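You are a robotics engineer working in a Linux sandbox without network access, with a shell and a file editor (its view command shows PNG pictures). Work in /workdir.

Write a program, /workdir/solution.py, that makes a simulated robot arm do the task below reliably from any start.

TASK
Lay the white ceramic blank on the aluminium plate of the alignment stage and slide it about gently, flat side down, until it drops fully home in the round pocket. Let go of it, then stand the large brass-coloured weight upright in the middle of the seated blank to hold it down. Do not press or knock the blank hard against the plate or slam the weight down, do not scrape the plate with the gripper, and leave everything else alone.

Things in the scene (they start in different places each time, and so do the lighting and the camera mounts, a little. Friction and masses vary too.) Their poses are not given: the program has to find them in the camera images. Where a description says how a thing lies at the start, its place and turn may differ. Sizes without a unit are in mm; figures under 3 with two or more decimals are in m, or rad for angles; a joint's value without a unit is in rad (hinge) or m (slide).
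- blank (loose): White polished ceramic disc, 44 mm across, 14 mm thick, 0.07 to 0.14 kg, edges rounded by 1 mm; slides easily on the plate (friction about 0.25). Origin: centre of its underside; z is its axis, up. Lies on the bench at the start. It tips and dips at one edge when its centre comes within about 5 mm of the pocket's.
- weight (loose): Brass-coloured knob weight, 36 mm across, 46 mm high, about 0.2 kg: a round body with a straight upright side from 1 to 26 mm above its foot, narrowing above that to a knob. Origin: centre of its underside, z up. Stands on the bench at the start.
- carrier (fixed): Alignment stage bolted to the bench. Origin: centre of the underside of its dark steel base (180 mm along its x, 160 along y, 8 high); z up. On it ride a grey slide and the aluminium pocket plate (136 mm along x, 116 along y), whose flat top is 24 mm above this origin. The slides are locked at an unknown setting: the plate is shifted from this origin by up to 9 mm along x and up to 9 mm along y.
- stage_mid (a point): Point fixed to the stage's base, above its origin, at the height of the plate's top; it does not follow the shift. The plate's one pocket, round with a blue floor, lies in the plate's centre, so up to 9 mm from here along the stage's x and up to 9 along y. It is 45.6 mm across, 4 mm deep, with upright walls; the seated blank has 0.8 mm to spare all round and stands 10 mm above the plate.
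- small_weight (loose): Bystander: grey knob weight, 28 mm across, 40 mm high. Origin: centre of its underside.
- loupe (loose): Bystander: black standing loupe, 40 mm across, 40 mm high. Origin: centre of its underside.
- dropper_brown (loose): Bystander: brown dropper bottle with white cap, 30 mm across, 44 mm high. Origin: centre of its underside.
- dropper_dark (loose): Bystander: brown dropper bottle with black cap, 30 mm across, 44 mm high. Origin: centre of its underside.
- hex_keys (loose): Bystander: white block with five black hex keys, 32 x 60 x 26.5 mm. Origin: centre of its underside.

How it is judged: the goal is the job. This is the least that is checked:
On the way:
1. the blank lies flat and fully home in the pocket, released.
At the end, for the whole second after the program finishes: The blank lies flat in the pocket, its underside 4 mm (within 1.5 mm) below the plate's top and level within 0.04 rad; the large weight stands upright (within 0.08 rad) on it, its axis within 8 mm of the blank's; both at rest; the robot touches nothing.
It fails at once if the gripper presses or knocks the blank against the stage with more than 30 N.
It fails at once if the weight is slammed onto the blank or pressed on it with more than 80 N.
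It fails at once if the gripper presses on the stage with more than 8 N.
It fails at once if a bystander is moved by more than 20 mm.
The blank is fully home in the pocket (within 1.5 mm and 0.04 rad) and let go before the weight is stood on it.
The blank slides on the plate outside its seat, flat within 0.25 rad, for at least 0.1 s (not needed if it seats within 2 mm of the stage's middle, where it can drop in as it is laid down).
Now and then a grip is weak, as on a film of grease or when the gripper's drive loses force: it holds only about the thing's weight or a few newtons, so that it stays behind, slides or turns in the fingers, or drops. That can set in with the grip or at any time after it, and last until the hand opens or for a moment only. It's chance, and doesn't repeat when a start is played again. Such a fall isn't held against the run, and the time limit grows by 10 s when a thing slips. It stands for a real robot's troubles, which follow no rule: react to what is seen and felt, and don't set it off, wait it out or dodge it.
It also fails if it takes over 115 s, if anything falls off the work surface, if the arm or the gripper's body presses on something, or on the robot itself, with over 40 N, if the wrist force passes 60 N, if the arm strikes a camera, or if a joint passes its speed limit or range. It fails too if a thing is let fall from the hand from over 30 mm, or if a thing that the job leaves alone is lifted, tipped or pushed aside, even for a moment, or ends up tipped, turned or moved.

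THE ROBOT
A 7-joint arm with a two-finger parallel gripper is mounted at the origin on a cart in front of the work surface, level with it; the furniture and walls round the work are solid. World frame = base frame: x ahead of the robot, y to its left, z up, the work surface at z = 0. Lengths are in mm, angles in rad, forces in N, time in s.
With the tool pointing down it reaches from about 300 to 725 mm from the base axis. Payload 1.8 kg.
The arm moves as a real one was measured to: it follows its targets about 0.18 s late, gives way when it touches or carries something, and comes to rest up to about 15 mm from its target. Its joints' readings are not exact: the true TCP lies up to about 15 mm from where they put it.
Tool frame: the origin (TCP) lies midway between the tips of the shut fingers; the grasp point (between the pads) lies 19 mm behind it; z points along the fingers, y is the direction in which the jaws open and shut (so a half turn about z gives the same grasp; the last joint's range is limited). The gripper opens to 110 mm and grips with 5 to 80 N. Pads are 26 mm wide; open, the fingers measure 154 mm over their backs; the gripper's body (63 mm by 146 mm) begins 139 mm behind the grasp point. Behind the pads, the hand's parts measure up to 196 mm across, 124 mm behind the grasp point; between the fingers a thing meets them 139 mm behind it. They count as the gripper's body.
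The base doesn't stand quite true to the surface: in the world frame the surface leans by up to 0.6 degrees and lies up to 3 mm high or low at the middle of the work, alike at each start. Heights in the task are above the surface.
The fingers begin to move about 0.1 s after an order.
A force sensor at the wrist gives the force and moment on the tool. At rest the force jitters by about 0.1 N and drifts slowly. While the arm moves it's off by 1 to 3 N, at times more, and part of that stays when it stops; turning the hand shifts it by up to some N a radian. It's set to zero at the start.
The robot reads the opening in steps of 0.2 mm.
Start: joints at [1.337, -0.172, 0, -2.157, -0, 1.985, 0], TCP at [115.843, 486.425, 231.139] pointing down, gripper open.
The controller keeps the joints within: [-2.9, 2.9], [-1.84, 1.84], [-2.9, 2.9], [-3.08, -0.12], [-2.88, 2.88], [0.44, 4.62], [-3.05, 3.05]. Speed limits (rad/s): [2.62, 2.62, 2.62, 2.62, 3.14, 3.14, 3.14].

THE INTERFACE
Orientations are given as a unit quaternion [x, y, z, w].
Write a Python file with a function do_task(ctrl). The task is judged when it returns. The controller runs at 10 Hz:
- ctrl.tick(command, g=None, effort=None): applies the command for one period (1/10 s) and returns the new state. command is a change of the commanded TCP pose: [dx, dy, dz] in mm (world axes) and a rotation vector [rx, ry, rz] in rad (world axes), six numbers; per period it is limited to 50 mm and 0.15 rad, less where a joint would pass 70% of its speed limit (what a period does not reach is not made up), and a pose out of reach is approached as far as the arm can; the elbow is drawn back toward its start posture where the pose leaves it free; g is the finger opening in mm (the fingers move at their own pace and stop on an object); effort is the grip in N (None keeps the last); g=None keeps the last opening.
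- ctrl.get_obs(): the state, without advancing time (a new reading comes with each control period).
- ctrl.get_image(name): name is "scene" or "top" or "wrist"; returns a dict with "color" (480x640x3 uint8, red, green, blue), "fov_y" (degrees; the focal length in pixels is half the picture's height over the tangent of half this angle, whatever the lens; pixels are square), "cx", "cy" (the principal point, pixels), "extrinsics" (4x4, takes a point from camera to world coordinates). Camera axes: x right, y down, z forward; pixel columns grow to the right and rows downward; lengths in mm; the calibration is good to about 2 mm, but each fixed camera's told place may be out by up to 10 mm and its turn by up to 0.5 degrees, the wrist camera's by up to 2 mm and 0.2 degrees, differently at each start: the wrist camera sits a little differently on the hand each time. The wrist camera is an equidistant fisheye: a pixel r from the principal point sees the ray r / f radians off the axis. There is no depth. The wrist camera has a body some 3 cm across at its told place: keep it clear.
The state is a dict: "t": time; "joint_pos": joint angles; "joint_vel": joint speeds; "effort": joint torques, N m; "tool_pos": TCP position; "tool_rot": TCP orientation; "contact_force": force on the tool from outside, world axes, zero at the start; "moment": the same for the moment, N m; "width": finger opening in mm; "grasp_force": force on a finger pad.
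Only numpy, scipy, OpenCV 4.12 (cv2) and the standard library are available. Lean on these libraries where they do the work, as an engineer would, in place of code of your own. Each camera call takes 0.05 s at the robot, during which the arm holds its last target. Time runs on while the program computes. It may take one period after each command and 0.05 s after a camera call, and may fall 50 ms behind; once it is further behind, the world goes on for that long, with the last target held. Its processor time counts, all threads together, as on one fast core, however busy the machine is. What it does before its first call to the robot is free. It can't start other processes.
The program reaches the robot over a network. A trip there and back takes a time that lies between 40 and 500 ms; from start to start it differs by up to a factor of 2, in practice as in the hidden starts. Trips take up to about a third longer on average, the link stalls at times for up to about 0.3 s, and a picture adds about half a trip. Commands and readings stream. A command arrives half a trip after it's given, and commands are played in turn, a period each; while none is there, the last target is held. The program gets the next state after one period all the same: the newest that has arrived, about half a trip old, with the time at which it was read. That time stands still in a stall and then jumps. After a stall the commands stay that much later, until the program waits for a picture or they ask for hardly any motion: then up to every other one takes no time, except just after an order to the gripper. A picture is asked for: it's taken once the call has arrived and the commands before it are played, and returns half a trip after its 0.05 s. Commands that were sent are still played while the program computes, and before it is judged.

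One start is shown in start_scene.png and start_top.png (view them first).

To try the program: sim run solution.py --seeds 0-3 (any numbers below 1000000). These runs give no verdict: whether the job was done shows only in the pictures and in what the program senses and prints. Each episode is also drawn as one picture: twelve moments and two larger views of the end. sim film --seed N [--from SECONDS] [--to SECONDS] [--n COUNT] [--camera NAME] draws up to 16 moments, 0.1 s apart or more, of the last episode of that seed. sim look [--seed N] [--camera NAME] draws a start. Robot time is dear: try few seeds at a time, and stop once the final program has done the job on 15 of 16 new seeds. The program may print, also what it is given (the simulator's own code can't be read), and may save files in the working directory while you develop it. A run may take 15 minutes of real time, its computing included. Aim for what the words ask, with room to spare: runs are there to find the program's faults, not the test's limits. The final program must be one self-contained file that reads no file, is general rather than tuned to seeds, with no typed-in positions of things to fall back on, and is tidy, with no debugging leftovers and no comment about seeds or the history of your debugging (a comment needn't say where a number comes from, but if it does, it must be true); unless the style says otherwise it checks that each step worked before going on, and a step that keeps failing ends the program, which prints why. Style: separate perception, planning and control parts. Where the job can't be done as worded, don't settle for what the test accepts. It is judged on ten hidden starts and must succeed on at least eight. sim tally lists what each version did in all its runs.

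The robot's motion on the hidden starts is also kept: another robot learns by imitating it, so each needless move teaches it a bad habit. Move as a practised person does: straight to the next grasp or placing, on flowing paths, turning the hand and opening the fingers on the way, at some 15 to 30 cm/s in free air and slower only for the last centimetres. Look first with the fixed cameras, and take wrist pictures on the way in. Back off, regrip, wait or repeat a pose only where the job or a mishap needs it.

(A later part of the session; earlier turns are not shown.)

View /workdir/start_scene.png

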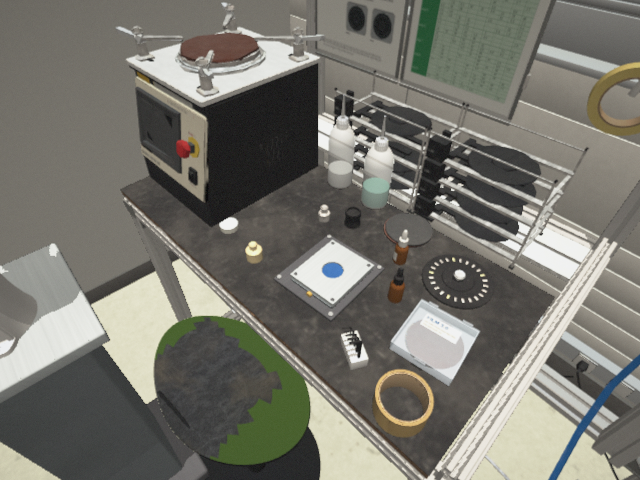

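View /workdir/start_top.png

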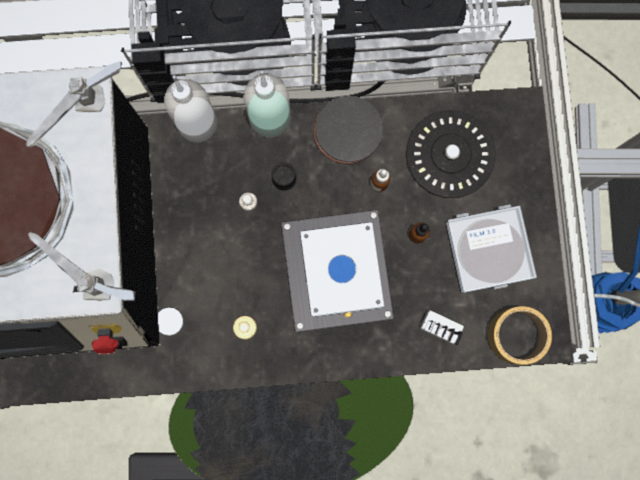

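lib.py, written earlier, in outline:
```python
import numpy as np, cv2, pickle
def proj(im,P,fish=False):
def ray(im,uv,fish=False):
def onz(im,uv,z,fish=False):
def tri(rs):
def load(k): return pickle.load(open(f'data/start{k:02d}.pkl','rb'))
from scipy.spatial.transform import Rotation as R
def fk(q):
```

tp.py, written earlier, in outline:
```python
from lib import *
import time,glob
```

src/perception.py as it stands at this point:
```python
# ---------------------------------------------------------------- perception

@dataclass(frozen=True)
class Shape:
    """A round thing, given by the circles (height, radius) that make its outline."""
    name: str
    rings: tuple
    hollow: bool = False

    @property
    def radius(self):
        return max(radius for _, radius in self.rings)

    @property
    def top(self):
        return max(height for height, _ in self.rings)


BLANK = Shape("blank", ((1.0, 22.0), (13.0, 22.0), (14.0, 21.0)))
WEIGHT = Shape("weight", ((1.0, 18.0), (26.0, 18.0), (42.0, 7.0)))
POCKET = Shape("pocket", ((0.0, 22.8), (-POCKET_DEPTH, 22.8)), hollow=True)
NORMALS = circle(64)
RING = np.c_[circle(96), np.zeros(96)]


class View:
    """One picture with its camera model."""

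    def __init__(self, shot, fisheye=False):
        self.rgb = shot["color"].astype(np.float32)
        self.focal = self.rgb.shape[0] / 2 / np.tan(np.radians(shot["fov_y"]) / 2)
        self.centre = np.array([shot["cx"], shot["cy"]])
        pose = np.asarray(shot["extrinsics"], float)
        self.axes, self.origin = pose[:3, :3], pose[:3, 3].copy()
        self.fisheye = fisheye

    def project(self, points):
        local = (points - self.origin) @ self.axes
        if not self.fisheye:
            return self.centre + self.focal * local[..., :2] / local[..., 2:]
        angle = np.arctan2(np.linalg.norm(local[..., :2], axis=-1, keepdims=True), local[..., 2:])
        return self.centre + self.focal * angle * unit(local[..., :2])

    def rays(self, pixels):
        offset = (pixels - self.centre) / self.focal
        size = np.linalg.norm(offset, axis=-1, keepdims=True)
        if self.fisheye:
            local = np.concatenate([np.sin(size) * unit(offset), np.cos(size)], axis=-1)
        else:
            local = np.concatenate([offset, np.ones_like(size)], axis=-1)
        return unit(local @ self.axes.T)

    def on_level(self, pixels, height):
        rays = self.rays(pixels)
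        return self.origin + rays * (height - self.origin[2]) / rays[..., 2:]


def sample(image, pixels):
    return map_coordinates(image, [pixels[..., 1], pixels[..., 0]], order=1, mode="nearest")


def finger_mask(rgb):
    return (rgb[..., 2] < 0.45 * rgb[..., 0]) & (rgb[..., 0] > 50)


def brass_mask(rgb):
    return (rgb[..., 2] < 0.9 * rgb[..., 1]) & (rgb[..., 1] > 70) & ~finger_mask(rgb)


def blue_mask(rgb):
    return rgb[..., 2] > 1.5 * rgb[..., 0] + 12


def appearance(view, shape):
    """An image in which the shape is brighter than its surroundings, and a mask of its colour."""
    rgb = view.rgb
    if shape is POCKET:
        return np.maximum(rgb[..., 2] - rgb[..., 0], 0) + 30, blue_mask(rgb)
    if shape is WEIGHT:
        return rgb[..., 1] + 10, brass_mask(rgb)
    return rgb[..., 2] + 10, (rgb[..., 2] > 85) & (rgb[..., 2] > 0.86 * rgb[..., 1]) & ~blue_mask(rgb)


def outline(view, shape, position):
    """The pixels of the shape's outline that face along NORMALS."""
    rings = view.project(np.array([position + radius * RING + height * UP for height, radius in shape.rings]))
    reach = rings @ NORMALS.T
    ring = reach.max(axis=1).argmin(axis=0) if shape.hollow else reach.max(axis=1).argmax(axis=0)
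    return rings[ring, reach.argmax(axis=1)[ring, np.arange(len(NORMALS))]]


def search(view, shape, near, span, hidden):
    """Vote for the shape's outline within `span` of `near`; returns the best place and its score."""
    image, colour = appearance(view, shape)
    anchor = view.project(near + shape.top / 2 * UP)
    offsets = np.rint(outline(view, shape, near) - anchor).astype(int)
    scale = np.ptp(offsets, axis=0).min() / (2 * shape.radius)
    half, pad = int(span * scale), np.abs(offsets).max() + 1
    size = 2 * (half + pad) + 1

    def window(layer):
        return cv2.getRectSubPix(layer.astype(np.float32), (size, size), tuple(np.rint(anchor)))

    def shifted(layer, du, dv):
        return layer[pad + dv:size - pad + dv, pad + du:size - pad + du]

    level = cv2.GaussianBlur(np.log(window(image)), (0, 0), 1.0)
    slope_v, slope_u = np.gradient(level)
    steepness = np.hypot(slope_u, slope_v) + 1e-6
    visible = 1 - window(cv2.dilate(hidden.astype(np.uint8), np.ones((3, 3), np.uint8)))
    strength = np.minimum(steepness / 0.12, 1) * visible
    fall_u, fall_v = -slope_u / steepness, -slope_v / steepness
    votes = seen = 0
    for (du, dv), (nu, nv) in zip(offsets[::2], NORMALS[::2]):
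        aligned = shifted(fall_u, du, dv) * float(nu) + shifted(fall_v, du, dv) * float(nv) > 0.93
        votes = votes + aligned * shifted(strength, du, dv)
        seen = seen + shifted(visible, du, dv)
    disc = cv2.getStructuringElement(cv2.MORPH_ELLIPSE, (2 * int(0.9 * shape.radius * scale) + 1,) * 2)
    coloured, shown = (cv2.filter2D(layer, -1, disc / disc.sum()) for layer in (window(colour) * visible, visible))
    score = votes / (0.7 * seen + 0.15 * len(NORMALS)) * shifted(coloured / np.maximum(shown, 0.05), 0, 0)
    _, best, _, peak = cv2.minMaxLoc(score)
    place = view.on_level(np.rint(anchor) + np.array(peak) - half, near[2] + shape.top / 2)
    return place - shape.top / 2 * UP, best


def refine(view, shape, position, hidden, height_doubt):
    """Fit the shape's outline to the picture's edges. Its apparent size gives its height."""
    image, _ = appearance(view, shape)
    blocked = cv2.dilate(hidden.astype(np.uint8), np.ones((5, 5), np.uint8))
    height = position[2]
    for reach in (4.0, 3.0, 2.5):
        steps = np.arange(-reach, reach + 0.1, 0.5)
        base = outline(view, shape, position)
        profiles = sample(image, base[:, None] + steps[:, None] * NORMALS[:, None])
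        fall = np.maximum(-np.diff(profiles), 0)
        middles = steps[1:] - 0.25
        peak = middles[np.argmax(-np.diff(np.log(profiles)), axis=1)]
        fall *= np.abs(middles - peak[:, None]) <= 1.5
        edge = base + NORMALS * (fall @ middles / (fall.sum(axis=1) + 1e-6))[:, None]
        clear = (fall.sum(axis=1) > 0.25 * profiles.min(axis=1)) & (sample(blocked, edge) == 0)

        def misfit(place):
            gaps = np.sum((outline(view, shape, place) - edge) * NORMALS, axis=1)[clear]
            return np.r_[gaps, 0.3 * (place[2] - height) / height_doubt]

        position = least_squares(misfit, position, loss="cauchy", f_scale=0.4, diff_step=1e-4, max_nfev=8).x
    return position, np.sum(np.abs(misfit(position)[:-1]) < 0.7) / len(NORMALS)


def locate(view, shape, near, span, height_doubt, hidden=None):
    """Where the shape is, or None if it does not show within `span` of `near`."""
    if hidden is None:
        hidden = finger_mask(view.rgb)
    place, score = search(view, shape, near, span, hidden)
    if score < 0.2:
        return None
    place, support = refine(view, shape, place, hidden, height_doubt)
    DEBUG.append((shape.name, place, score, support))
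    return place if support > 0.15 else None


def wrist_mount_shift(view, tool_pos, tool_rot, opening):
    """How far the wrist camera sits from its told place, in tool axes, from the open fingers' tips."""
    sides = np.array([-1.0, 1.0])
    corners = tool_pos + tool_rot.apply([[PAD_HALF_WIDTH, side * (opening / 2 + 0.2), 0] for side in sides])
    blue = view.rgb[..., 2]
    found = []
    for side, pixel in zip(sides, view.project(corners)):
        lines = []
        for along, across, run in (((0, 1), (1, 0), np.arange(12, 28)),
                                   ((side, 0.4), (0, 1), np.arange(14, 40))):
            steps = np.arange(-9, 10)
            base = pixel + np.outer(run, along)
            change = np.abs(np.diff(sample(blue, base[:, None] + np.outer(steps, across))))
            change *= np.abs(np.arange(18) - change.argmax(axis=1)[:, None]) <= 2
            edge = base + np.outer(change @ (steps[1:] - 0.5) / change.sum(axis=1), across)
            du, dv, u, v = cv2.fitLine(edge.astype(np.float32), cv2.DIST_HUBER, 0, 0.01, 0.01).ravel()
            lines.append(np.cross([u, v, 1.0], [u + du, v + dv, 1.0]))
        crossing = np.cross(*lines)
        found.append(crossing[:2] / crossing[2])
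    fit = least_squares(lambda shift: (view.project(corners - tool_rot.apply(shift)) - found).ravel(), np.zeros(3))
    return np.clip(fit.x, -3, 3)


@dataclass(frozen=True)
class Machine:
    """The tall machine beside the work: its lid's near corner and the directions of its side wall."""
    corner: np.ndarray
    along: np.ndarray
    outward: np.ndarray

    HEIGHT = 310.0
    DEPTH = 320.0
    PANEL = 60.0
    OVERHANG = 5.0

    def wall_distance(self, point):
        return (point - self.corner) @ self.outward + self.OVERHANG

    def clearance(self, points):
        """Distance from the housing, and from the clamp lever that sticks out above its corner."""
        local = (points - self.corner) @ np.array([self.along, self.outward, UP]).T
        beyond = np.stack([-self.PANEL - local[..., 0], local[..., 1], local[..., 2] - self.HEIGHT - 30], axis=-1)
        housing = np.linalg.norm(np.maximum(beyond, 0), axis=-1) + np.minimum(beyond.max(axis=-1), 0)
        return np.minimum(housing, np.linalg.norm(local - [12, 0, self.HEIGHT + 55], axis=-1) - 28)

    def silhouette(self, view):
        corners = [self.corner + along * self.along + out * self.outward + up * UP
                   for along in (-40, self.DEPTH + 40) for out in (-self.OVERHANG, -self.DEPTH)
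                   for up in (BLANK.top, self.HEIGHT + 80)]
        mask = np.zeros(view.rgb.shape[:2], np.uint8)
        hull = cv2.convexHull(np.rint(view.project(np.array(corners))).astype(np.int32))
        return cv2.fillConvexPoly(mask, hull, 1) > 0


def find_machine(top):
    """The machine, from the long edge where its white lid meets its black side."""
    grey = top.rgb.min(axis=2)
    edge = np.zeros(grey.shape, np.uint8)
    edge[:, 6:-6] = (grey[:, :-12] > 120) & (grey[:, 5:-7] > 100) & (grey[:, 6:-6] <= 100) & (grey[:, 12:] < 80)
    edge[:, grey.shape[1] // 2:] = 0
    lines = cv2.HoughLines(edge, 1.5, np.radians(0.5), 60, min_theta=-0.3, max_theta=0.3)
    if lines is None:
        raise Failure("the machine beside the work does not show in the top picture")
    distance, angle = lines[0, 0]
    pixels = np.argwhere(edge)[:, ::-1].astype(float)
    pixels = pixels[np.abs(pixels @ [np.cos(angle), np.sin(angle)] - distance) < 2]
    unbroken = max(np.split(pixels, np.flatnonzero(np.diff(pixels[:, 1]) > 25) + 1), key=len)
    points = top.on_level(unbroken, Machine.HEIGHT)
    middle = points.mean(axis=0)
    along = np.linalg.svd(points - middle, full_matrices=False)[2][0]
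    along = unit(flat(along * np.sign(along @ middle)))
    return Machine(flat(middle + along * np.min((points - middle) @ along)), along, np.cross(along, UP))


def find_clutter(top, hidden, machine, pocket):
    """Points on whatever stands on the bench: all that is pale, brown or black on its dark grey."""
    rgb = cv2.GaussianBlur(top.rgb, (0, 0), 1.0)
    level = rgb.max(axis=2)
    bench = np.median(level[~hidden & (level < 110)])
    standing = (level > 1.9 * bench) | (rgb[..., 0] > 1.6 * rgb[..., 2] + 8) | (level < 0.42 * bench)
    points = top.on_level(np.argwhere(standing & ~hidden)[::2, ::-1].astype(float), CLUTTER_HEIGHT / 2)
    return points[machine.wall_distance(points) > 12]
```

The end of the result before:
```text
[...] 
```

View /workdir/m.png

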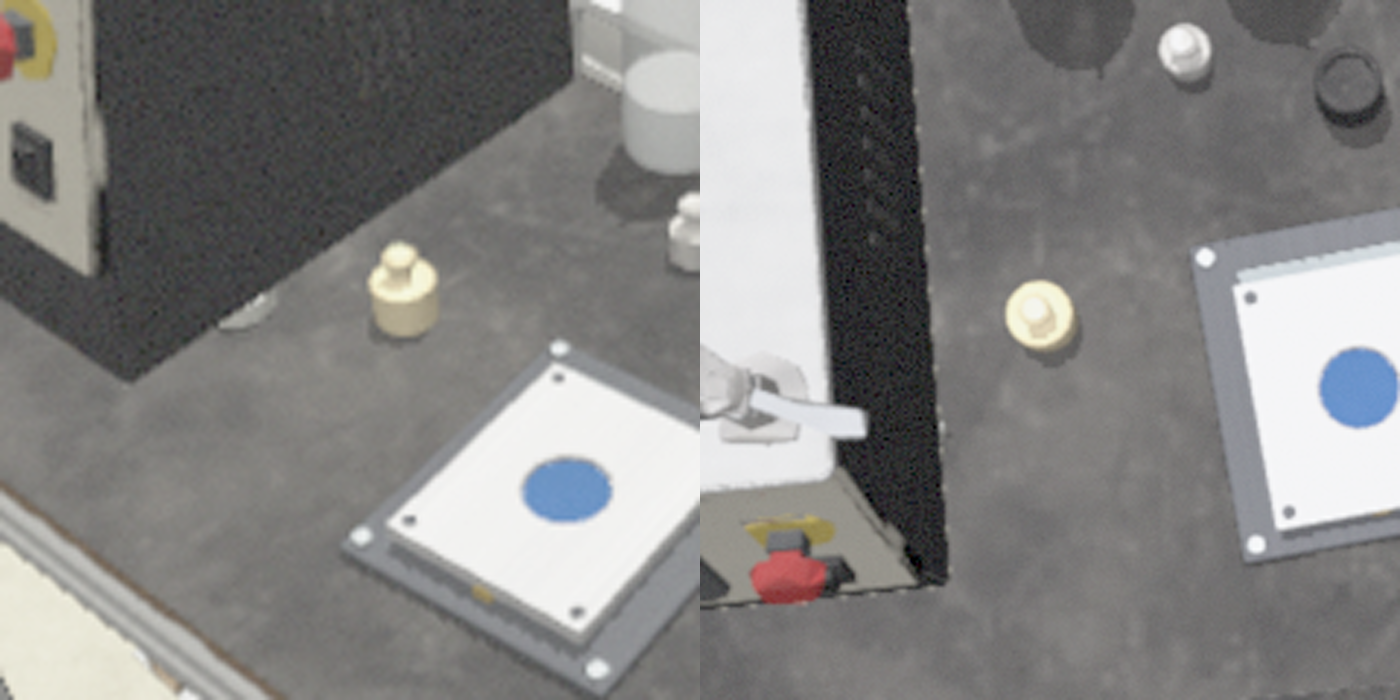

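```bash
cd /workdir; sed -i 's/np.diff(pixels\[:, 1\]) > 25/np.diff(pixels[:, 1]) > 60/; s/OVERHANG = 5.0/OVERHANG = 10.0/' src/perception.py
cat > src/planning.py <<'E'
# ---------------------------------------------------------------- planning

MAX_LEAN = 0.42
DRAW_LEAN = 0.52
TIP_HEIGHT = {BLANK: 4.5, WEIGHT: 9.0}
FINGER_ROOM = 9.0
HOVER = 65.0
FLANGE_TO_TIP = 241.3
WRIST_TO_TIP = 348.3


@dataclass(frozen=True)
class Grasp:
    """A hand that faces `yaw` and leans that way about its jaw axis, so that both pads stay upright."""
    yaw: float
    lean: float

    @property
    def forward(self):
        return np.array([np.cos(self.yaw), np.sin(self.yaw), 0.0])

    @property
    def rotation(self):
        return Rotation.from_euler("ZYX", [self.yaw, self.lean, np.pi])

    @property
    def back(self):
        return self.rotation.apply([0, 0, -1])

    def offset(self, shape):
        """The TCP from the shape's origin. A leaning pad grips near its low corner."""
        return (TIP_HEIGHT[shape] + PAD_HALF_WIDTH * np.sin(self.lean)) * UP - 13 * self.lean * self.forward


def approach_opening(shape):
    return 2 * (shape.radius + FINGER_ROOM)


def arm_spheres(tcp, rotation):
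    """Centres and radii of spheres that cover the hand's body, the wrist and the forearm."""
    axis = rotation.apply([0, 0, 1])
    hand = tcp + rotation.apply([[0, y, -z] for y in (-45, 0, 45) for z in (180, 230)] + [[73, 19, -221]])
    head = tcp - WRIST_TO_TIP * axis
    wrist = head - 88 * unit(flat(head) - axis * (flat(head) @ axis))
    span = wrist - 333 * UP
    length = np.linalg.norm(span)
    along = (length ** 2 + 327 ** 2 - 393 ** 2) / (2 * length)
    rise = unit(np.cross(span, np.cross(UP, span))) * np.sqrt(max(327 ** 2 - along ** 2, 0))
    forearm = unit(333 * UP + unit(span) * along + rise - wrist)
    left = unit(np.cross(forearm, axis))
    left *= np.sign(left @ np.cross(UP, wrist))
    links = [head + 70 * axis, head, wrist, wrist + 70 * left, wrist + 85 * left + 80 * forearm,
             wrist + 65 * left + 150 * forearm, wrist + 230 * forearm]
    return np.vstack([hand, links]), np.array([36] * 6 + [22, 50, 55, 55, 55, 40, 40, 60])


def finger_points(opening):
    """Points on the outside of the open fingers, as far up as they could meet a thing on the bench."""
    return np.array([[x, side * (opening / 2 + 2 + 0.3 * z), -z]
                     for x in (-13, 0, 13) for side in (-1, 1) for z in (0, 20, 40)])


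def choose_grasp(shape, place, goal, machine, clutter):
    """The most upright grasp that keeps the arm off the machine and the fingers off other things."""
    others = cKDTree(clutter[np.linalg.norm(flat(clutter - place), axis=1) > shape.radius + 12, :2])
    fingers = finger_points(approach_opening(shape))
    square = np.arctan2(machine.outward[1], machine.outward[0])

    def cost(grasp):
        rotation, offset = grasp.rotation, grasp.offset(shape)
        intrusion = 0.0
        for spot in (place, goal):
            centres, radii = arm_spheres(spot + offset, rotation)
            intrusion = max(intrusion, 8 - np.min(machine.clearance(centres) - radii))
        tips = place + offset + rotation.apply(fingers)
        gap = min(others.query(tips[:, :2])[0].min(), machine.clearance(tips).min() + 2 * machine.OVERHANG)
        return 0.25 * intrusion + max(18 - gap, 0) + 12 * grasp.lean + 2 * abs(grasp.yaw - square)

    return min((Grasp(square + turn, lean) for turn in np.linspace(-1.2, 1.2, 9)
                for lean in np.linspace(0, MAX_LEAN, 6)), key=cost)


def draw_rotation(machine):
    """The hand for drawing a thing out from under the machine: one finger's back toward the wall."""
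    return Rotation.from_euler("ZYX", [np.arctan2(machine.along[1], machine.along[0]), 0, np.pi + DRAW_LEAN])


def route_round(machine, start, goal):
    """Waypoints that take the hand round the machine's near corner, if it starts on the far side."""
    if machine.wall_distance(start) > 0:
        return [goal]
    front = machine.corner - (machine.PANEL + 115) * machine.along
    height = (start[2] + goal[2]) / 2
    return [front - 170 * machine.outward + (height + 20) * UP,
            front + 20 * machine.along + 55 * machine.outward + (height - 10) * UP, goal]


def passing_height(start, goal, clutter, pocket):
    """How far above the bench a load has to travel to clear the stage and what stands in its way."""
    line = np.linspace(start[:2], goal[:2], 30)
    apart = (np.linalg.norm(flat(clutter - start), axis=1) > 34) & (np.linalg.norm(flat(clutter - pocket), axis=1) > 95)
    blocked = cKDTree(clutter[apart, :2]).query(line)[0].min() < 50
    return (CLUTTER_HEIGHT if blocked else PLATE_HEIGHT + BLANK.top - POCKET_DEPTH) + 14


def smooth_path(points, speed, turn=0.0):
    """Positions along a flowing curve through the points, one for each period, and the share done."""
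    points = np.asarray(points, float)
    knots = np.r_[0, np.cumsum(np.sqrt(np.linalg.norm(np.diff(points, axis=0), axis=1)) + 1e-3)]
    curve = PchipInterpolator(knots, points)(np.linspace(0, knots[-1], 200))
    travelled = np.r_[0, np.cumsum(np.linalg.norm(np.diff(curve, axis=0), axis=1) + 1e-6)]
    cruise = max(travelled[-1] / speed, turn / 0.9, 0.25)
    count = int(np.ceil(10 * (cruise + min(0.5, cruise))))
    ticks = np.arange(count) + 0.5
    pace = np.sin(np.pi / 2 * np.minimum(np.minimum(ticks, count - ticks) / min(5, count / 2), 1)) ** 2
    shares = np.minimum(np.cumsum(pace) / pace.sum(), 1)
    return np.array([np.interp(shares * travelled[-1], travelled, axis) for axis in curve.T]).T, shares


E
cat > src/control.py <<'E'
# ---------------------------------------------------------------- control

FAST = 280.0
BRISK = 170.0
GENTLE = 70.0
CREEP = 12.0
LINKS = ((0, 333, 0), (0, 0, -1), (0, 316, 1), (82.5, 0, 1), (-82.5, 384, -1), (0, 0, 1), (88, 0, 1))


def jacobians(joints):
    """The Jacobians of the TCP (in mm) and of the flange (in m)."""
    frame, origins, axes = np.eye(4), [], []
    for (reach, rise, twist), angle in zip(LINKS, joints):
        c, s, level = np.cos(angle), np.sin(angle), 1 - abs(twist)
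        frame = frame @ [[c, -s, 0, reach], [s * level, c * level, -twist, -twist * rise],
                         [s * twist, c * twist, level, level * rise], [0, 0, 0, 1]]
        origins.append(frame[:3, 3])
        axes.append(frame[:3, 2])
    tip = origins[-1] + WRIST_TO_TIP * axes[-1]
    flange = tip - FLANGE_TO_TIP * axes[-1]
    return (np.c_[np.cross(axes, tip - origins), axes].T,
            np.c_[np.cross(axes, flange - origins) / 1000, axes].T)


class Arm:
    """Follows a reference pose, making up for the lag and the friction of the arm's soft joints."""

    JOINT_SPRING = np.diag([40.0, 30, 50, 25, 35, 25, 10])
    FLANGE_SPRING = np.diag([400.0, 400, 400, 15, 15, 15])
    FRICTION = np.array([0.55, 0.77, 0.43, 0.8, 0.64, 0.26, 0.34])
    DELAY = 3
    BUMP = 14.0

    def __init__(self, ctrl):
        self.ctrl = ctrl
        self.obs = ctrl.get_obs()
        self.cmd_pos, self.cmd_rot = self.pos, self.rot
        self.forces = deque([self.force], maxlen=6)
        self.mount_shift = np.zeros(3)
        self.opening = self.effort = self.held_width = None
        self.lift = 0.0
        self.ref_rot = self.rot
        self.relax()

    @property
    def pos(self):
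        return np.array(self.obs["tool_pos"], float)

    @property
    def rot(self):
        return Rotation.from_quat(self.obs["tool_rot"])

    @property
    def force(self):
        return np.array(self.obs["contact_force"], float)

    @property
    def width(self):
        return self.obs["width"]

    def relax(self):
        """Take the present place as the reference and stop pushing against anything."""
        self.ref_pos = self.due_pos = self.pos
        self.due_rot = self.ref_rot
        self.history = deque([(self.ref_pos, self.ref_rot)] * self.DELAY, maxlen=self.DELAY)
        self.preload = np.zeros(7)
        self.trim = np.zeros(3)

    def _age(self):
        """Move on by one period the pose that the readings are due to show."""
        pos, rot = self.history[0]
        self.due_pos = self.due_pos + 0.45 * (pos - self.due_pos)
        self.due_rot = Rotation.from_rotvec(0.45 * (rot * self.due_rot.inv()).as_rotvec()) * self.due_rot
        self.history.append((self.ref_pos, self.ref_rot))

    def step(self, pos, rot=None):
        rot = self.ref_rot if rot is None else rot
        stride = np.r_[pos - self.ref_pos, (rot * self.ref_rot.inv()).as_rotvec()]
        self.ref_pos, self.ref_rot = np.array(pos, float), rot
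        self._age()
        # The link's delay varies, so an error along the direction of travel is not to be trusted.
        error, travel = self.due_pos - self.pos, self.ref_pos - self.due_pos
        error -= travel * (travel @ error) / (travel @ travel + 9)
        twist = (self.due_rot * self.rot.inv()).as_rotvec()

        # Each joint's spring is wound up by its friction, the way that the joint has to go.
        tip, flange = jacobians(self.obs["joint_pos"])
        wanted = np.linalg.pinv(tip) @ (200 * stride + 30 * np.r_[error, twist / 2])
        self.preload = np.clip(self.preload + wanted, -1, 1)
        spring = flange.T @ self.FLANGE_SPRING @ flange + self.JOINT_SPRING
        lead = tip @ np.linalg.solve(spring, self.FRICTION * self.preload + tip[2] / 1000 * self.lift)
        self.trim *= np.exp(-np.linalg.norm(stride[:3]) / 8)
        self.trim = np.clip(self.trim + 0.05 * np.clip(error, -3, 3), -5, 5)

        target_pos = self.ref_pos + lead[:3] + self.trim + 0.6 * np.clip(error, -4, 4)
        target_rot = Rotation.from_rotvec(lead[3:]) * self.ref_rot
        command = np.r_[target_pos - self.cmd_pos, (target_rot * self.cmd_rot.inv()).as_rotvec()]
        command /= max(1, np.linalg.norm(command[:3]) / 45, np.linalg.norm(command[3:]) / 0.14)
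        self.cmd_pos = self.cmd_pos + command[:3]
        self.cmd_rot = Rotation.from_rotvec(command[3:]) * self.cmd_rot
        TRACE(self)
        self.obs = self.ctrl.tick(command, self.opening, self.effort)
        self._watch()

    def _watch(self):
        self.forces.append(self.force)
        if np.linalg.norm(self.forces[-1] - self.forces[0]) > self.BUMP:
            self.forces = deque([self.force], maxlen=6)
            self.relax()
            raise Mishap("the hand bumped into something")
        if self.held_width is not None and abs(self.width - self.held_width) > 2.5:
            self.held_width = None
            raise Mishap("the load slipped in the fingers")

    def hold(self, periods):
        for _ in range(periods):
            self.step(self.ref_pos)

    def glide(self, waypoints, speed, rotation=None, turn_done=1.0):
        """Flow through the waypoints, with the hand turned once the share `turn_done` is travelled."""
        rotation = self.ref_rot if rotation is None else rotation
        turning = Slerp([0, 1], Rotation.concatenate([self.ref_rot, rotation]))
        turn = (rotation * self.ref_rot.inv()).magnitude() / turn_done
        for pos, share in zip(*smooth_path([self.ref_pos, *waypoints], speed, turn)):
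            self.step(pos, turning(min(share / turn_done, 1)))

    def settle(self, tolerance, periods=12):
        """Hold until the TCP is within the tolerance (for each axis) of its reference."""
        for _ in range(periods):
            if np.all(np.abs(self.pos - self.ref_pos) < tolerance):
                return
            self.hold(1)

    def feel(self, direction, distance, threshold, speed=CREEP):
        """Creep along a direction until it is resisted; returns whether it was."""
        start, pushes = self.ref_pos, []
        for travelled in np.r_[np.arange(0, distance, speed / 10)[1:], [distance] * 6]:
            self.step(start + direction * travelled)
            pushes.append(-self.force @ direction)
            if len(pushes) >= 3 and min(pushes[-2:]) - np.median(pushes[:max(3, len(pushes) - 5)]) > threshold:
                self.relax()
                return True
        return False

    def grip(self, width, effort):
        """Close on a thing of the given width; from then on a slip is noticed."""
        self.opening, self.effort = 0, effort
        for _ in range(15):
            before = self.width
            self.hold(1)
            if self.obs["grasp_force"] > 2 and abs(self.width - before) < 0.5 or self.width < width - 5:
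                break
        if abs(self.width - width) > 2.5:
            raise Mishap(f"the fingers closed to {self.width:.0f} mm instead of {width:.0f} mm")
        self.held_width = self.width

    def release(self, opening):
        self.held_width, self.lift, self.opening = None, 0.0, opening
        for _ in range(10):
            self.hold(1)
            if self.width > opening - 2.5:
                return

    def look(self, camera="wrist"):
        view = View(self.ctrl.get_image(camera), fisheye=camera == "wrist")
        self.obs = self.ctrl.get_obs()
        if camera == "wrist":
            view.origin += self.rot.apply(self.mount_shift)
        for _ in range(self.DELAY):
            self._age()
        return view


E
cat > src/task.py <<'E'
# ---------------------------------------------------------------- task

LAY_OFFSET = 13.0
SLIDE_PLAY = 3.0


class Job:
    def __init__(self, ctrl):
        self.arm = Arm(ctrl)
        self.height_doubt = 15.0
        self.survey()

    def survey(self):
        arm = self.arm
        top = arm.look("top")
        arm.mount_shift = wrist_mount_shift(arm.look(), arm.pos, arm.rot, arm.width)
        self.machine = machine = find_machine(top)
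        hidden = machine.silhouette(top)
        beside = machine.corner + 80 * machine.along
        self.places = {}
        for shape, near in ((POCKET, beside + 240 * machine.outward + PLATE_HEIGHT * UP),
                            (BLANK, beside + 100 * machine.outward), (WEIGHT, beside + 100 * machine.outward)):
            self.places[shape] = locate(top, shape, near, 220, 0.1, hidden)
            if self.places[shape] is None:
                raise Failure(f"the {shape.name} does not show in the top picture")
        self.clutter = find_clutter(top, hidden, machine, None)
        self.registered = False

    def sight(self, shape):
        view = self.arm.look()
        place = locate(view, shape, self.places[shape], 35, self.height_doubt)
        if place is None:
            raise Mishap(f"the {shape.name} does not show in the wrist picture")
        print('sight', shape.name, place, place - self.places[shape], DEBUG[-1][2:])
        if not self.registered:
            shift = place - self.places[shape]
            self.places = {other: spot + shift for other, spot in self.places.items()}
            self.machine = replace(self.machine, corner=self.machine.corner + shift)
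            self.clutter = self.clutter + shift
            self.registered, self.height_doubt = True, 5.0
        self.places[shape] = place
        return place

    def pick(self, shape, effort, load):
        arm = self.arm
        grasp = choose_grasp(shape, self.places[shape], self.places[POCKET], self.machine, self.clutter)
        print(grasp, self.machine.wall_distance(self.places[shape]))
        offset = grasp.offset(shape)
        arm.opening = approach_opening(shape)
        hover = self.places[shape] + offset + (HOVER + 10) * grasp.back
        arm.glide(route_round(self.machine, arm.ref_pos, hover), FAST, grasp.rotation, 0.85)
        target = self.sight(shape) + offset
        arm.glide([target + (shape.top + 16) * grasp.back, target], GENTLE)
        arm.settle([2, 2, 1])
        arm.grip(2 * shape.radius, effort)
        arm.lift = load
        held = self.places[shape] - arm.pos
        print('grip err', arm.pos - target, arm.width)
        jaw = arm.rot.apply([0, 1, 0])
        return grasp, held - jaw * (held @ jaw)

    def carry(self, shape, grasp, held, goal):
        arm, start = self.arm, self.places[shape]
        height = passing_height(start, goal, self.clutter, self.places[POCKET])
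        level = self.places[POCKET][2] - PLATE_HEIGHT + height
        raised = start + grasp.back * (level - start[2]) / grasp.back[2]
        arm.glide([raised - held, flat(goal) + level * UP - held], BRISK)

    def seat_blank(self):
        arm = self.arm
        grasp, held = self.pick(BLANK, 25, 1.0)
        side = grasp.rotation.apply([0, 1, 0])
        side *= np.sign(side @ (self.places[BLANK] - self.places[POCKET]))
        self.carry(BLANK, grasp, held, self.places[POCKET] - 42 * grasp.forward + LAY_OFFSET * side)
        pocket = self.sight(POCKET)
        lay = pocket + LAY_OFFSET * side - held
        arm.glide([lay + 14 * UP, lay + 5 * UP], GENTLE)
        if not arm.feel(-UP, 12, 1.8):
            raise Mishap("the blank did not meet the plate")
        print('lay err', arm.pos - lay, grasp.forward @ (arm.pos - lay))
        arm.release(2 * (BLANK.radius + SLIDE_PLAY))
        goal = flat(pocket - held - SLIDE_PLAY * side) + arm.ref_pos[2] * UP
        way = goal - arm.ref_pos
        ok = arm.feel(unit(way), np.linalg.norm(way) + 7, 2.0)
        print('push', ok, (arm.pos - goal) @ np.array([-side, grasp.forward, UP]).T)
        arm.release(approach_opening(BLANK))
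        arm.glide([arm.ref_pos + 45 * grasp.back], BRISK)
        arm.look()

    def place_weight(self):
        arm = self.arm
        grasp, held = self.pick(WEIGHT, 35, 2.0)
        seat = self.places[POCKET] + (BLANK.top - POCKET_DEPTH) * UP
        self.carry(WEIGHT, grasp, held, seat)
        arm.glide([seat - held + 6 * UP], GENTLE)
        if not arm.feel(-UP, 14, 2.5):
            raise Mishap("the weight did not meet the blank")
        print('stand err', arm.pos + held - seat)
        arm.release(approach_opening(WEIGHT))
        arm.glide([arm.ref_pos + HOVER * grasp.back], BRISK)
        arm.look()


def do_task(ctrl):
    try:
        job = Job(ctrl)
        job.seat_blank()
        job.place_weight()
    except (Mishap, Failure) as reason:
        print("stopped:", reason)
E
cat > build.py <<'E'
import re,sys
src=''.join(open(f'src/{n}.py').read() for n in ('head','perception','planning','control','task'))
clean=''.join(l for l in src.splitlines(True) if not re.match(r"\s*(DEBUG\.|TRACE\(|print\('|print\(grasp)",l))
open('solution.py','w').write(clean)
extra=open(sys.argv[1]).read() if len(sys.argv)>1 else ''
open('dev.py','w').write(src+'''
import pickle,time,os
np.set_printoptions(precision=1,suppress=True)
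DEBUG=[];LOG=[];PICS=[];REF=[]
def TRACE(a): REF.append((a.ref_pos.copy(),a.due_pos.copy(),a.cmd_pos.copy(),a.mount_shift))
class Rec:
    def __init__(s,c): s.c=c
    def get_obs(s): return s.c.get_obs()
    def tick(s,c,g=None,e=None):
        o=s.c.tick(c,g,e);LOG.append((g,o));return o
    def get_image(s,n):
        i=s.c.get_image(n);PICS.append((n,i,s.c.get_obs()));return i
_do=do_task
def do_task(ctrl):
    try: _do(Rec(ctrl))
    finally:
        key='%d'%(abs(PICS[0][1]['extrinsics'][:3,3].sum())*1000%100000)
        pickle.dump((LOG,REF,PICS),open(f'data/r{key}.pkl','wb'));print('rec',key)
'''+extra)
E
cat > show.py <<'E'
from lib import *
import sys
LOG,REF,PICS=pickle.load(open(f'data/r{sys.argv[1]}.pkl','rb'))
t=np.array([o['t'] for g,o in LOG]);G=lambda k:np.array([o[k] for g,o in LOG]);n=len(t)
ref,due,cmd=[np.array([r[i] for r in REF[:n]]) for i in range(3)];p=G('tool_pos');F=G('contact_force')
plot([('z',t,[p[:,2].clip(-20,120),ref[:,2].clip(-20,120)]),('err',t,(p-due).clip(-6,6).T),('cmd-ref',t,(cmd-ref).T),('F',t,(F-np.median(F,0)).clip(-9,9).T),('w',t,[G('width').clip(0,70),G('grasp_force')])],'m.png',H=200)
W=[cv2.resize(i['color'][130:350,180:420,::-1],(475,435),interpolation=2) for nm,i,o in PICS[2:] if nm=='wrist']
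W+=[W[0]*0]*(-len(W)%4)
cv2.imwrite('m.png',np.vstack([cv2.imread('m.png')]+[np.hstack(W[i:i+4]) for i in range(0,len(W),4)]))
E
python3 build.py; sim run dev.py --seeds 0,2
```

```text
seed 0: stopped at 0.92 s: the program stopped with an error, or used up its computing time (0.92 s)
  peaks (forces smoothed over 0.04 s; joint_speed as a share of its limit): {'wrist_N': 0.04, 'joint_speed': 0.0}
  printed:
    Traceback (most recent call last):
      File "/workdir/dev.py", line 709, in do_task
        try: _do(Rec(ctrl))
             ~~~^^^^^^^^^^^
      File "/workdir/dev.py", line 691, in do_task
        job.seat_blank()
        ~~~~~~~~~~~~~~^^
      File "/workdir/dev.py", line 655, in seat_blank
        grasp, held = self.pick(BLANK, 25, 1.0)
                      ~~~~~~~~~^^^^^^^^^^^^^^^^
      File "/workdir/dev.py", line 630, in pick
        grasp = choose_grasp(shape, self.places[shape], self.places[POCKET], self.machine, self.clutter)
      File "/workdir/dev.py", line 357, in choose_grasp
        others = cKDTree(clutter[np.linalg.norm(flat(clutter - place), axis=1) > shape.radius + 12, :2])
                                                ~~~~^^^^^^^^^^^^^^^^^
      File "/workdir/dev.py", line 36, in flat
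        return np.array([vector[0], vector[1], 0.0])
               ~~~~~~~~^^^^^^^^^^^^^^^^^^^^^^^^^^^^^
    ValueError: setting an array element with a sequence. The requested array has an inhomogeneous shape after 1 dimensions. The detected shape was (3,) + inhomogeneous part.
    rec 10895
seed 2: stopped at 0.63 s: the program stopped with an error, or used up its computing time (0.63 s)
  peaks (forces smoothed over 0.04 s; joint_speed as a share of its limit): {'wrist_N': 0.04, 'joint_speed': 0.0}
  printed:
    Traceback (most recent call last):
      File "/workdir/dev.py", line 709, in do_task
        try: _do(Rec(ctrl))
             ~~~^^^^^^^^^^^
      File "/workdir/dev.py", line 691, in do_task
        job.seat_blank()
        ~~~~~~~~~~~~~~^^
      File "/workdir/dev.py", line 655, in seat_blank
        grasp, held = self.pick(BLANK, 25, 1.0)
                      ~~~~~~~~~^^^^^^^^^^^^^^^^
      File "/workdir/dev.py", line 630, in pick
        grasp = choose_grasp(shape, self.places[shape], self.places[POCKET], self.machine, self.clutter)
      File "/workdir/dev.py", line 357, in choose_grasp
        others = cKDTree(clutter[np.linalg.norm(flat(clutter - place), axis=1) > shape.radius + 12, :2])
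                                                ~~~~^^^^^^^^^^^^^^^^^
      File "/workdir/dev.py", line 36, in flat
        return np.array([vector[0], vector[1], 0.0])
               ~~~~~~~~^^^^^^^^^^^^^^^^^^^^^^^^^^^^^
    ValueError: setting an array element with a sequence. The requested array has an inhomogeneous shape after 1 dimensions. The detected shape was (3,) + inhomogeneous part.
    rec 2262
2 run
```

```bash
cd /workdir; sed -i 's/return np.array(\[vector\[0\], vector\[1\], 0.0\])/return vector * (1 - UP)/' src/head.py
cat > tplan.py <<'E'
from tp import *
exec(open('src/planning.py').read())
for k,sh in tops():
    v=View(sh);m=find_machine(v);h=m.silhouette(v);mid=m.corner+80*m.along
    p=locate(v,POCKET,mid+240*m.outward+24*UP,220,.1,h);c=find_clutter(v,h,m,p);out=[]
    for s in (BLANK,WEIGHT):
        b=locate(v,s,mid+100*m.outward,220,.1,h)
        if b is None: out.append('NONE');continue
        t0=time.time();g=choose_grasp(s,b,p,m,c);dt=time.time()-t0
        cen,r=arm_spheres(b+g.offset(s),g.rotation)
        o=f'{b[:2].round()} sc {DEBUG[-1][2]:.2f} d={m.wall_distance(b):4.0f} yaw {g.yaw:.2f} lean {g.lean:.2f} clr {np.min(m.clearance(cen)-r):4.0f} h {passing_height(b,p,c,p):.0f}'
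        if s is BLANK:
            st=np.array([116,487,232.]);P,sh_=smooth_path([st]+route_round(m,st,b+g.offset(s)+75*g.back),280);sl=Slerp([0,1],Rotation.concatenate([Grasp(1.337,0).rotation,g.rotation]))
            cl=[]
            for q,u in zip(P,sh_): cen,r=arm_spheres(q,sl(min(u/.85,1)));cl.append(min(np.min(m.clearance(cen)-r),m.clearance(q)-20))
            o+=f' path {min(cl):.0f} n{len(P)} rmin {np.linalg.norm(P[:,:2],axis=1).min():.0f}'
        out.append(o)
    print(k,' | '.join(out),'%.2f'%dt)
E
python3 tplan.py
```

```text
0 [ 523. -230.] sc 1.00 d= 190 yaw -1.49 lean 0.08 clr   27 h 48 path 25 n37 rmin 316 | [ 522. -116.] sc 0.97 d=  76 yaw -1.49 lean 0.34 clr    8 h 60 0.04
1 [ 638. -113.] sc 1.00 d=  74 yaw -1.49 lean 0.34 clr    8 h 60 path 11 n41 rmin 306 | [424. -78.] sc 0.95 d=  22 yaw -2.39 lean 0.25 clr   14 h 60 0.03
2 [595. -30.] sc 0.83 d=   4 yaw -1.49 lean 0.42 clr  -14 h 60 path -1 n39 rmin 302 | [689. -78.] sc 1.00 d=  59 yaw -1.19 lean 0.34 clr    5 h 60 0.04
3 [ 444. -118.] sc 1.00 d=  71 yaw -1.50 lean 0.25 clr    9 h 60 path 22 n34 rmin 314 | [ 690. -166.] sc 1.00 d= 136 yaw -0.60 lean 0.17 clr   -8 h 60 0.03
4 [441. -72.] sc 1.00 d=  23 yaw -2.10 lean 0.25 clr   11 h 60 path 5 n34 rmin 309 | [ 622. -173.] sc 0.79 d= 136 yaw -1.50 lean 0.25 clr   23 h 60 0.03
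5 [530. -92.] sc 1.00 d=  52 yaw -1.50 lean 0.42 clr   14 h 60 path 5 n37 rmin 303 | [ 564. -178.] sc 0.83 d= 140 yaw -1.50 lean 0.17 clr    9 h 60 0.03
6 [ 675. -247.] sc 1.00 d= 215 yaw -1.49 lean 0.00 clr    4 h 60 path 30 n43 rmin 306 | [563. -61.] sc 0.76 d=  20 yaw -1.49 lean 0.42 clr  -11 h 48 0.04
7 [600. -72.] sc 1.00 d=  36 yaw -1.19 lean 0.42 clr    5 h 48 path -8 n39 rmin 305 | [ 423. -162.] sc 0.88 d= 111 yaw -1.79 lean 0.08 clr    9 h 48 0.03
8 [ 495. -130.] sc 1.00 d=  89 yaw -1.50 lean 0.25 clr    6 h 60 path 22 n35 rmin 321 | [ 620. -180.] sc 0.88 d= 148 yaw -1.50 lean 0.17 clr    6 h 60 0.03
9 [647. -42.] sc 0.83 d=   6 yaw -1.49 lean 0.42 clr   -1 h 60 path -0 n41 rmin 307 | [ 426. -169.] sc 0.86 d= 116 yaw -1.79 lean 0.08 clr    9 h 60 0.03
10 [ 583. -235.] sc 1.00 d= 198 yaw -1.49 lean 0.08 clr   14 h 48 path 28 n40 rmin 305 | [ 470. -117.] sc 0.99 d=  72 yaw -1.49 lean 0.34 clr   19 h 60 0.04
11 [ 470. -173.] sc 1.00 d= 126 yaw -1.49 lean 0.17 clr   10 h 60 path 23 n35 rmin 296 | [ 566. -144.] sc 1.00 d= 105 yaw -1.49 lean 0.25 clr    6 h 48 0.04
100 [534. -27.] sc 0.75 d=  -3 yaw -1.52 lean 0.08 clr  -43 h 60 path -45 n37 rmin 316 | [ 503. -104.] sc 0.90 d=  72 yaw -1.52 lean 0.34 clr   11 h 60 0.03
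101 [627. -22.] sc 0.57 d= -14 yaw -1.53 lean 0.17 clr  -34 h 60 path -34 n40 rmin 313 | [ 412. -100.] sc 0.95 d=  54 yaw -1.53 lean 0.08 clr   18 h 60 0.03
102 [ 547. -153.] sc 1.00 d=  95 yaw -1.47 lean 0.34 clr   19 h 48 path 17 n38 rmin 300 | [666. -92.] sc 1.00 d=  47 yaw -1.47 lean 0.34 clr    5 h 60 0.04
103 [ 434. -211.] sc 1.00 d= 174 yaw -1.51 lean 0.00 clr   14 h 48 path 23 n35 rmin 301 | [511. -75.] sc 0.88 d=  43 yaw -1.51 lean 0.42 clr    7 h 48 0.03
104 [ 536. -145.] sc 1.00 d=  98 yaw -1.50 lean 0.34 clr   26 h 48 path 17 n37 rmin 314 | [ 412. -161.] sc 0.98 d= 106 yaw -1.50 lean 0.00 clr   21 h 60 0.03
105 [ 608. -126.] sc 1.00 d=  74 yaw -1.48 lean 0.42 clr   19 h 60 path 3 n40 rmin 305 | [ 701. -182.] sc 0.89 d= 139 yaw -2.08 lean 0.25 clr   13 h 60 0.03
106 [658. -26.] sc 0.89 d=  12 yaw -1.53 lean 0.42 clr    1 h 60 path -3 n40 rmin 319 | [ 421. -173.] sc 1.00 d= 148 yaw -1.53 lean 0.00 clr   21 h 60 0.04
107 [ 787. -110.] sc 0.37 d=  84 yaw -1.49 lean 0.42 clr   12 h 60 path -3 n46 rmin 299 | [ 581. -109.] sc 0.88 d=  67 yaw -1.49 lean 0.42 clr   18 h 60 0.04
108 [ 604. -122.] sc 1.00 d=  74 yaw -1.53 lean 0.42 clr   23 h 60 path 1 n39 rmin 324 | [ 667. -251.] sc 0.98 d= 206 yaw -1.53 lean 0.08 clr   27 h 60 0.04
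109 [ 637. -190.] sc 1.00 d= 153 yaw -0.93 lean 0.17 clr   12 h 60 path 15 n41 rmin 304 | [ 440. -103.] sc 0.93 d=  57 yaw -1.53 lean 0.34 clr   23 h 60 0.04
110 [706. -60.] sc 1.00 d=  29 yaw -1.54 lean 0.42 clr    2 h 60 path -4 n43 rmin 311 | [ 553. -170.] sc 0.99 d= 133 yaw -1.54 lean 0.25 clr   31 h 48 0.04
111 [ 545. -185.] sc 1.00 d= 134 yaw -1.48 lean 0.25 clr   22 h 48 path 22 n38 rmin 294 | [ 643. -144.] sc 0.91 d= 103 yaw -1.18 lean 0.17 clr    5 h 60 0.03
112 [ 474. -193.] sc 1.00 d= 132 yaw -2.39 lean 0.17 clr    7 h 60 path 50 n36 rmin 293 | [588. -98.] sc 0.99 d=  46 yaw -0.89 lean 0.42 clr    6 h 48 0.04
113 [ 533. -166.] sc 1.00 d= 121 yaw -1.53 lean 0.25 clr   20 h 48 path 20 n37 rmin 325 | [ 446. -159.] sc 0.86 d= 110 yaw -1.53 lean 0.17 clr   19 h 60 0.04
114 [ 644. -177.] sc 1.00 d= 139 yaw -1.22 lean 0.17 clr    7 h 60 path 21 n41 rmin 315 | [ 556. -186.] sc 0.75 d= 142 yaw -1.52 lean 0.17 clr    9 h 60 0.04
115 [ 428. -111.] sc 1.00 d=  59 yaw -2.11 lean 0.08 clr    6 h 48 path 22 n33 rmin 304 | [ 524. -134.] sc 0.85 d=  87 yaw -1.51 lean 0.34 clr   16 h 48 0.04
116 [706. -59.] sc 1.00 d=  47 yaw -1.53 lean 0.42 clr   13 h 60 path -4 n42 rmin 311 | [577. -49.] sc 0.92 d=  33 yaw -1.53 lean 0.42 clr    6 h 60 0.04
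117 [ 710. -132.] sc 1.00 d=  87 yaw -1.83 lean 0.34 clr    7 h 60 path 56 n43 rmin 323 | [ 480. -158.] sc 0.94 d= 103 yaw -1.53 lean 0.17 clr    6 h 60 0.04
118 [622. -72.] sc 1.00 d=  41 yaw -1.52 lean 0.42 clr    7 h 60 path -1 n40 rmin 307 | [ 509. -175.] sc 0.94 d= 138 yaw -1.52 lean 0.17 clr    9 h 48 0.04
119 [ 508. -172.] sc 1.00 d= 141 yaw -1.48 lean 0.17 clr   10 h 60 path 24 n36 rmin 301 | [ 477. -241.] sc 0.87 d= 207 yaw -2.68 lean 0.17 clr   66 h 60 0.04
120 [582. -19.] sc 0.75 d=  -5 yaw -1.49 lean 0.42 clr  -23 h 48 path -10 n38 rmin 312 | [ 440. -114.] sc 0.83 d=  78 yaw -1.49 lean 0.00 clr   -0 h 60 0.03
121 [ 550. -166.] sc 1.00 d= 133 yaw -1.50 lean 0.25 clr   27 h 48 path 21 n38 rmin 307 | [467. -67.] sc 1.00 d=  29 yaw -1.50 lean 0.42 clr   12 h 60 0.03
122 [656. -12.] sc 0.70 d=  -6 yaw -1.48 lean 0.42 clr   -7 h 48 path -11 n41 rmin 313 | [ 430. -164.] sc 0.95 d= 125 yaw -1.48 lean 0.00 clr    6 h 60 0.03
123 [ 449. -199.] sc 1.00 d= 154 yaw -1.52 lean 0.00 clr    8 h 60 path 24 n35 rmin 329 | [634. -93.] sc 0.99 d=  58 yaw -1.52 lean 0.42 clr   15 h 60 0.04
124 [493. -66.] sc 0.65 d=  11 yaw -1.50 lean 0.17 clr  -35 h 60 path -17 n36 rmin 289 | [ 536. -172.] sc 0.99 d= 120 yaw -1.50 lean 0.25 clr   18 h 60 0.04
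125 [ 691. -188.] sc 1.00 d= 143 yaw -1.82 lean 0.17 clr    7 h 60 path 45 n43 rmin 323 | [ 547. -179.] sc 0.92 d= 127 yaw -1.52 lean 0.25 clr   24 h 48 0.04
126 [ 569. -156.] sc 1.00 d= 132 yaw -1.49 lean 0.25 clr   23 h 60 path 22 n38 rmin 311 | [ 657. -125.] sc 0.95 d= 108 yaw -1.49 lean 0.25 clr   14 h 60 0.04
127 [622. -78.] sc 1.00 d=  37 yaw -1.20 lean 0.42 clr    7 h 60 path -7 n40 rmin 318 | [ 578. -181.] sc 0.99 d= 137 yaw -1.50 lean 0.17 clr    6 h 60 0.04
128 [ 513. -200.] sc 1.00 d= 162 yaw -1.18 lean 0.17 clr   24 h 60 path 21 n37 rmin 313 | [578. -21.] sc 0.64 d= -11 yaw -1.48 lean 0.42 clr  -31 h 60 0.04
129 [663. -28.] sc 0.75 d=  -4 yaw -1.53 lean 0.42 clr   -5 h 60 path -9 n41 rmin 308 | [ 494. -162.] sc 0.99 d= 124 yaw -1.83 lean 0.17 clr    8 h 48 0.04
130 [594. -15.] sc 0.69 d=  -9 yaw -1.48 lean 0.42 clr  -22 h 60 path -14 n39 rmin 317 | [ 533. -113.] sc 0.82 d=  82 yaw -1.48 lean 0.34 clr   12 h 60 0.04
131 [569. -68.] sc 0.92 d=  16 yaw -1.53 lean 0.00 clr  -47 h 48 path -50 n38 rmin 331 | [ 646. -211.] sc 0.89 d= 162 yaw -1.53 lean 0.17 clr   15 h 48 0.04
132 [ 524. -191.] sc 1.00 d= 158 yaw -1.53 lean 0.08 clr    6 h 48 path 24 n37 rmin 333 | [657. -71.] sc 0.98 d=  44 yaw -1.23 lean 0.34 clr    6 h 60 0.04
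133 [ 679. -201.] sc 1.00 d= 166 yaw -1.49 lean 0.17 clr   14 h 60 path 28 n43 rmin 299 | [ 402. -148.] sc 0.93 d=  90 yaw -1.49 lean 0.00 clr   17 h 48 0.04
134 [ 448. -132.] sc 1.00 d=  79 yaw -1.50 lean 0.25 clr    6 h 48 path 21 n34 rmin 291 | [ 641. -249.] sc 1.00 d= 209 yaw -2.10 lean 0.00 clr    7 h 60 0.03
135 [577. -83.] sc 1.00 d=  37 yaw -1.52 lean 0.42 clr    3 h 60 path 3 n38 rmin 330 | [ 610. -224.] sc 1.00 d= 180 yaw -1.52 lean 0.17 clr   28 h 48 0.04
136 [582. -89.] sc 1.00 d=  55 yaw -1.53 lean 0.42 clr   15 h 60 path 1 n38 rmin 324 | [ 623. -207.] sc 0.88 d= 175 yaw -2.13 lean 0.17 clr   19 h 60 0.04
137 [ 570. -190.] sc 1.00 d= 148 yaw -1.49 lean 0.17 clr   11 h 48 path 25 n39 rmin 313 | [ 451. -226.] sc 0.85 d= 174 yaw -1.49 lean 0.00 clr   13 h 60 0.04
138 [ 542. -177.] sc 1.00 d= 138 yaw -1.51 lean 0.17 clr    5 h 60 path 25 n38 rmin 301 | [ 450. -101.] sc 0.98 d=  56 yaw -1.51 lean 0.34 clr   16 h 60 0.03
139 [598. -98.] sc 1.00 d=  55 yaw -1.53 lean 0.42 clr   14 h 48 path -1 n39 rmin 299 | [ 449. -178.] sc 0.98 d= 131 yaw -1.53 lean 0.17 clr   24 h 60 0.04
140 [616. -30.] sc 0.92 d=  16 yaw -1.51 lean 0.42 clr   -8 h 60 path -1 n39 rmin 314 | [ 446. -118.] sc 0.99 d=  95 yaw -1.51 lean 0.17 clr    7 h 48 0.04
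141 [404. -69.] sc 1.00 d=  37 yaw -2.71 lean 0.17 clr   16 h 48 path 17 n32 rmin 301 | [ 653. -137.] sc 1.00 d= 120 yaw -1.21 lean 0.17 clr   11 h 60 0.04
142 [427. -83.] sc 1.00 d=  57 yaw -1.82 lean 0.08 clr    7 h 48 path 27 n33 rmin 308 | [ 589. -125.] sc 0.94 d= 108 yaw -1.52 lean 0.25 clr   10 h 60 0.04
143 [649. -83.] sc 1.00 d=  44 yaw -1.49 lean 0.42 clr   12 h 60 path 0 n41 rmin 309 | [ 450. -165.] sc 1.00 d= 110 yaw -1.49 lean 0.17 clr   12 h 60 0.04
144 [593. -13.] sc 0.57 d= -15 yaw -1.49 lean 0.42 clr  -17 h 60 path -20 n39 rmin 301 | [ 591. -117.] sc 0.85 d=  88 yaw -1.49 lean 0.34 clr   14 h 48 0.04
145 [ 538. -212.] sc 1.00 d= 178 yaw -1.53 lean 0.00 clr   58 h 48 path 22 n37 rmin 449 | [ 530. -129.] sc 0.88 d=  95 yaw -1.53 lean 0.00 clr   41 h 60 0.04
146 [ 454. -235.] sc 1.00 d= 178 yaw -1.78 lean 0.00 clr   10 h 48 path 24 n36 rmin 300 | [ 548. -119.] sc 0.97 d=  72 yaw -1.48 lean 0.42 clr   26 h 60 0.04
147 [ 650. -207.] sc 1.00 d= 189 yaw -0.88 lean 0.08 clr   13 h 60 path 25 n42 rmin 293 | [436. -96.] sc 1.00 d=  59 yaw -1.48 lean 0.34 clr   23 h 48 0.04
148 [ 514. -231.] sc 1.00 d= 176 yaw -1.51 lean 0.08 clr   19 h 48 path 24 n37 rmin 324 | [700. -83.] sc 0.98 d=  39 yaw -1.81 lean 0.42 clr    5 h 60 0.04
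149 [ 594. -178.] sc 1.00 d= 145 yaw -1.53 lean 0.17 clr    6 h 60 path 25 n39 rmin 311 | [ 475. -180.] sc 0.99 d= 142 yaw -1.53 lean 0.08 clr    8 h 60 0.04
150 [ 678. -141.] sc 1.00 d= 103 yaw -1.51 lean 0.25 clr    6 h 60 path 19 n42 rmin 304 | [582. -96.] sc 0.70 d=  53 yaw -1.51 lean 0.42 clr   11 h 60 0.04
151 [ 529. -141.] sc 1.00 d=  91 yaw -1.50 lean 0.34 clr   22 h 48 path 18 n37 rmin 328 | [630. -98.] sc 1.00 d=  54 yaw -1.50 lean 0.42 clr    9 h 60 0.04
152 [ 680. -193.] sc 1.00 d= 159 yaw -1.52 lean 0.17 clr   16 h 60 path 27 n42 rmin 314 | [540. -79.] sc 0.93 d=  38 yaw -1.52 lean 0.42 clr    1 h 48 0.04
153 [ 675. -220.] sc 1.00 d= 198 yaw -1.52 lean 0.08 clr   22 h 60 path 29 n42 rmin 319 | [ 411. -248.] sc 0.96 d= 212 yaw -1.52 lean 0.00 clr   60 h 60 0.04
154 [ 557. -114.] sc 1.00 d=  77 yaw -1.52 lean 0.34 clr    8 h 48 path 15 n37 rmin 319 | [ 656. -194.] sc 0.91 d= 161 yaw -1.52 lean 0.17 clr   22 h 60 0.04
155 [ 643. -160.] sc 1.00 d= 139 yaw -1.53 lean 0.17 clr    5 h 60 path 26 n40 rmin 318 | [ 517. -126.] sc 0.70 d=  99 yaw -1.83 lean 0.25 clr   10 h 48 0.04
156 [ 422. -101.] sc 1.00 d=  46 yaw -1.81 lean 0.08 clr    2 h 60 path 15 n34 rmin 300 | [ 536. -150.] sc 1.00 d= 101 yaw -1.51 lean 0.34 clr   29 h 48 0.04
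157 [630. -58.] sc 1.00 d=  30 yaw -1.51 lean 0.42 clr    1 h 48 path -1 n40 rmin 311 | [ 478. -122.] sc 0.97 d=  85 yaw -1.51 lean 0.25 clr    6 h 60 0.04
158 [ 470. -104.] sc 1.00 d=  72 yaw -1.53 lean 0.25 clr    5 h 60 path 20 n34 rmin 314 | [540. -60.] sc 1.00 d=  31 yaw -1.23 lean 0.42 clr   -1 h 60 0.04
159 [459. -61.] sc 0.59 d=   4 yaw -1.79 lean 0.42 clr   -2 h 48 path -2 n35 rmin 296 | [ 580. -177.] sc 0.97 d= 129 yaw -1.49 lean 0.25 clr   16 h 48 0.03
```

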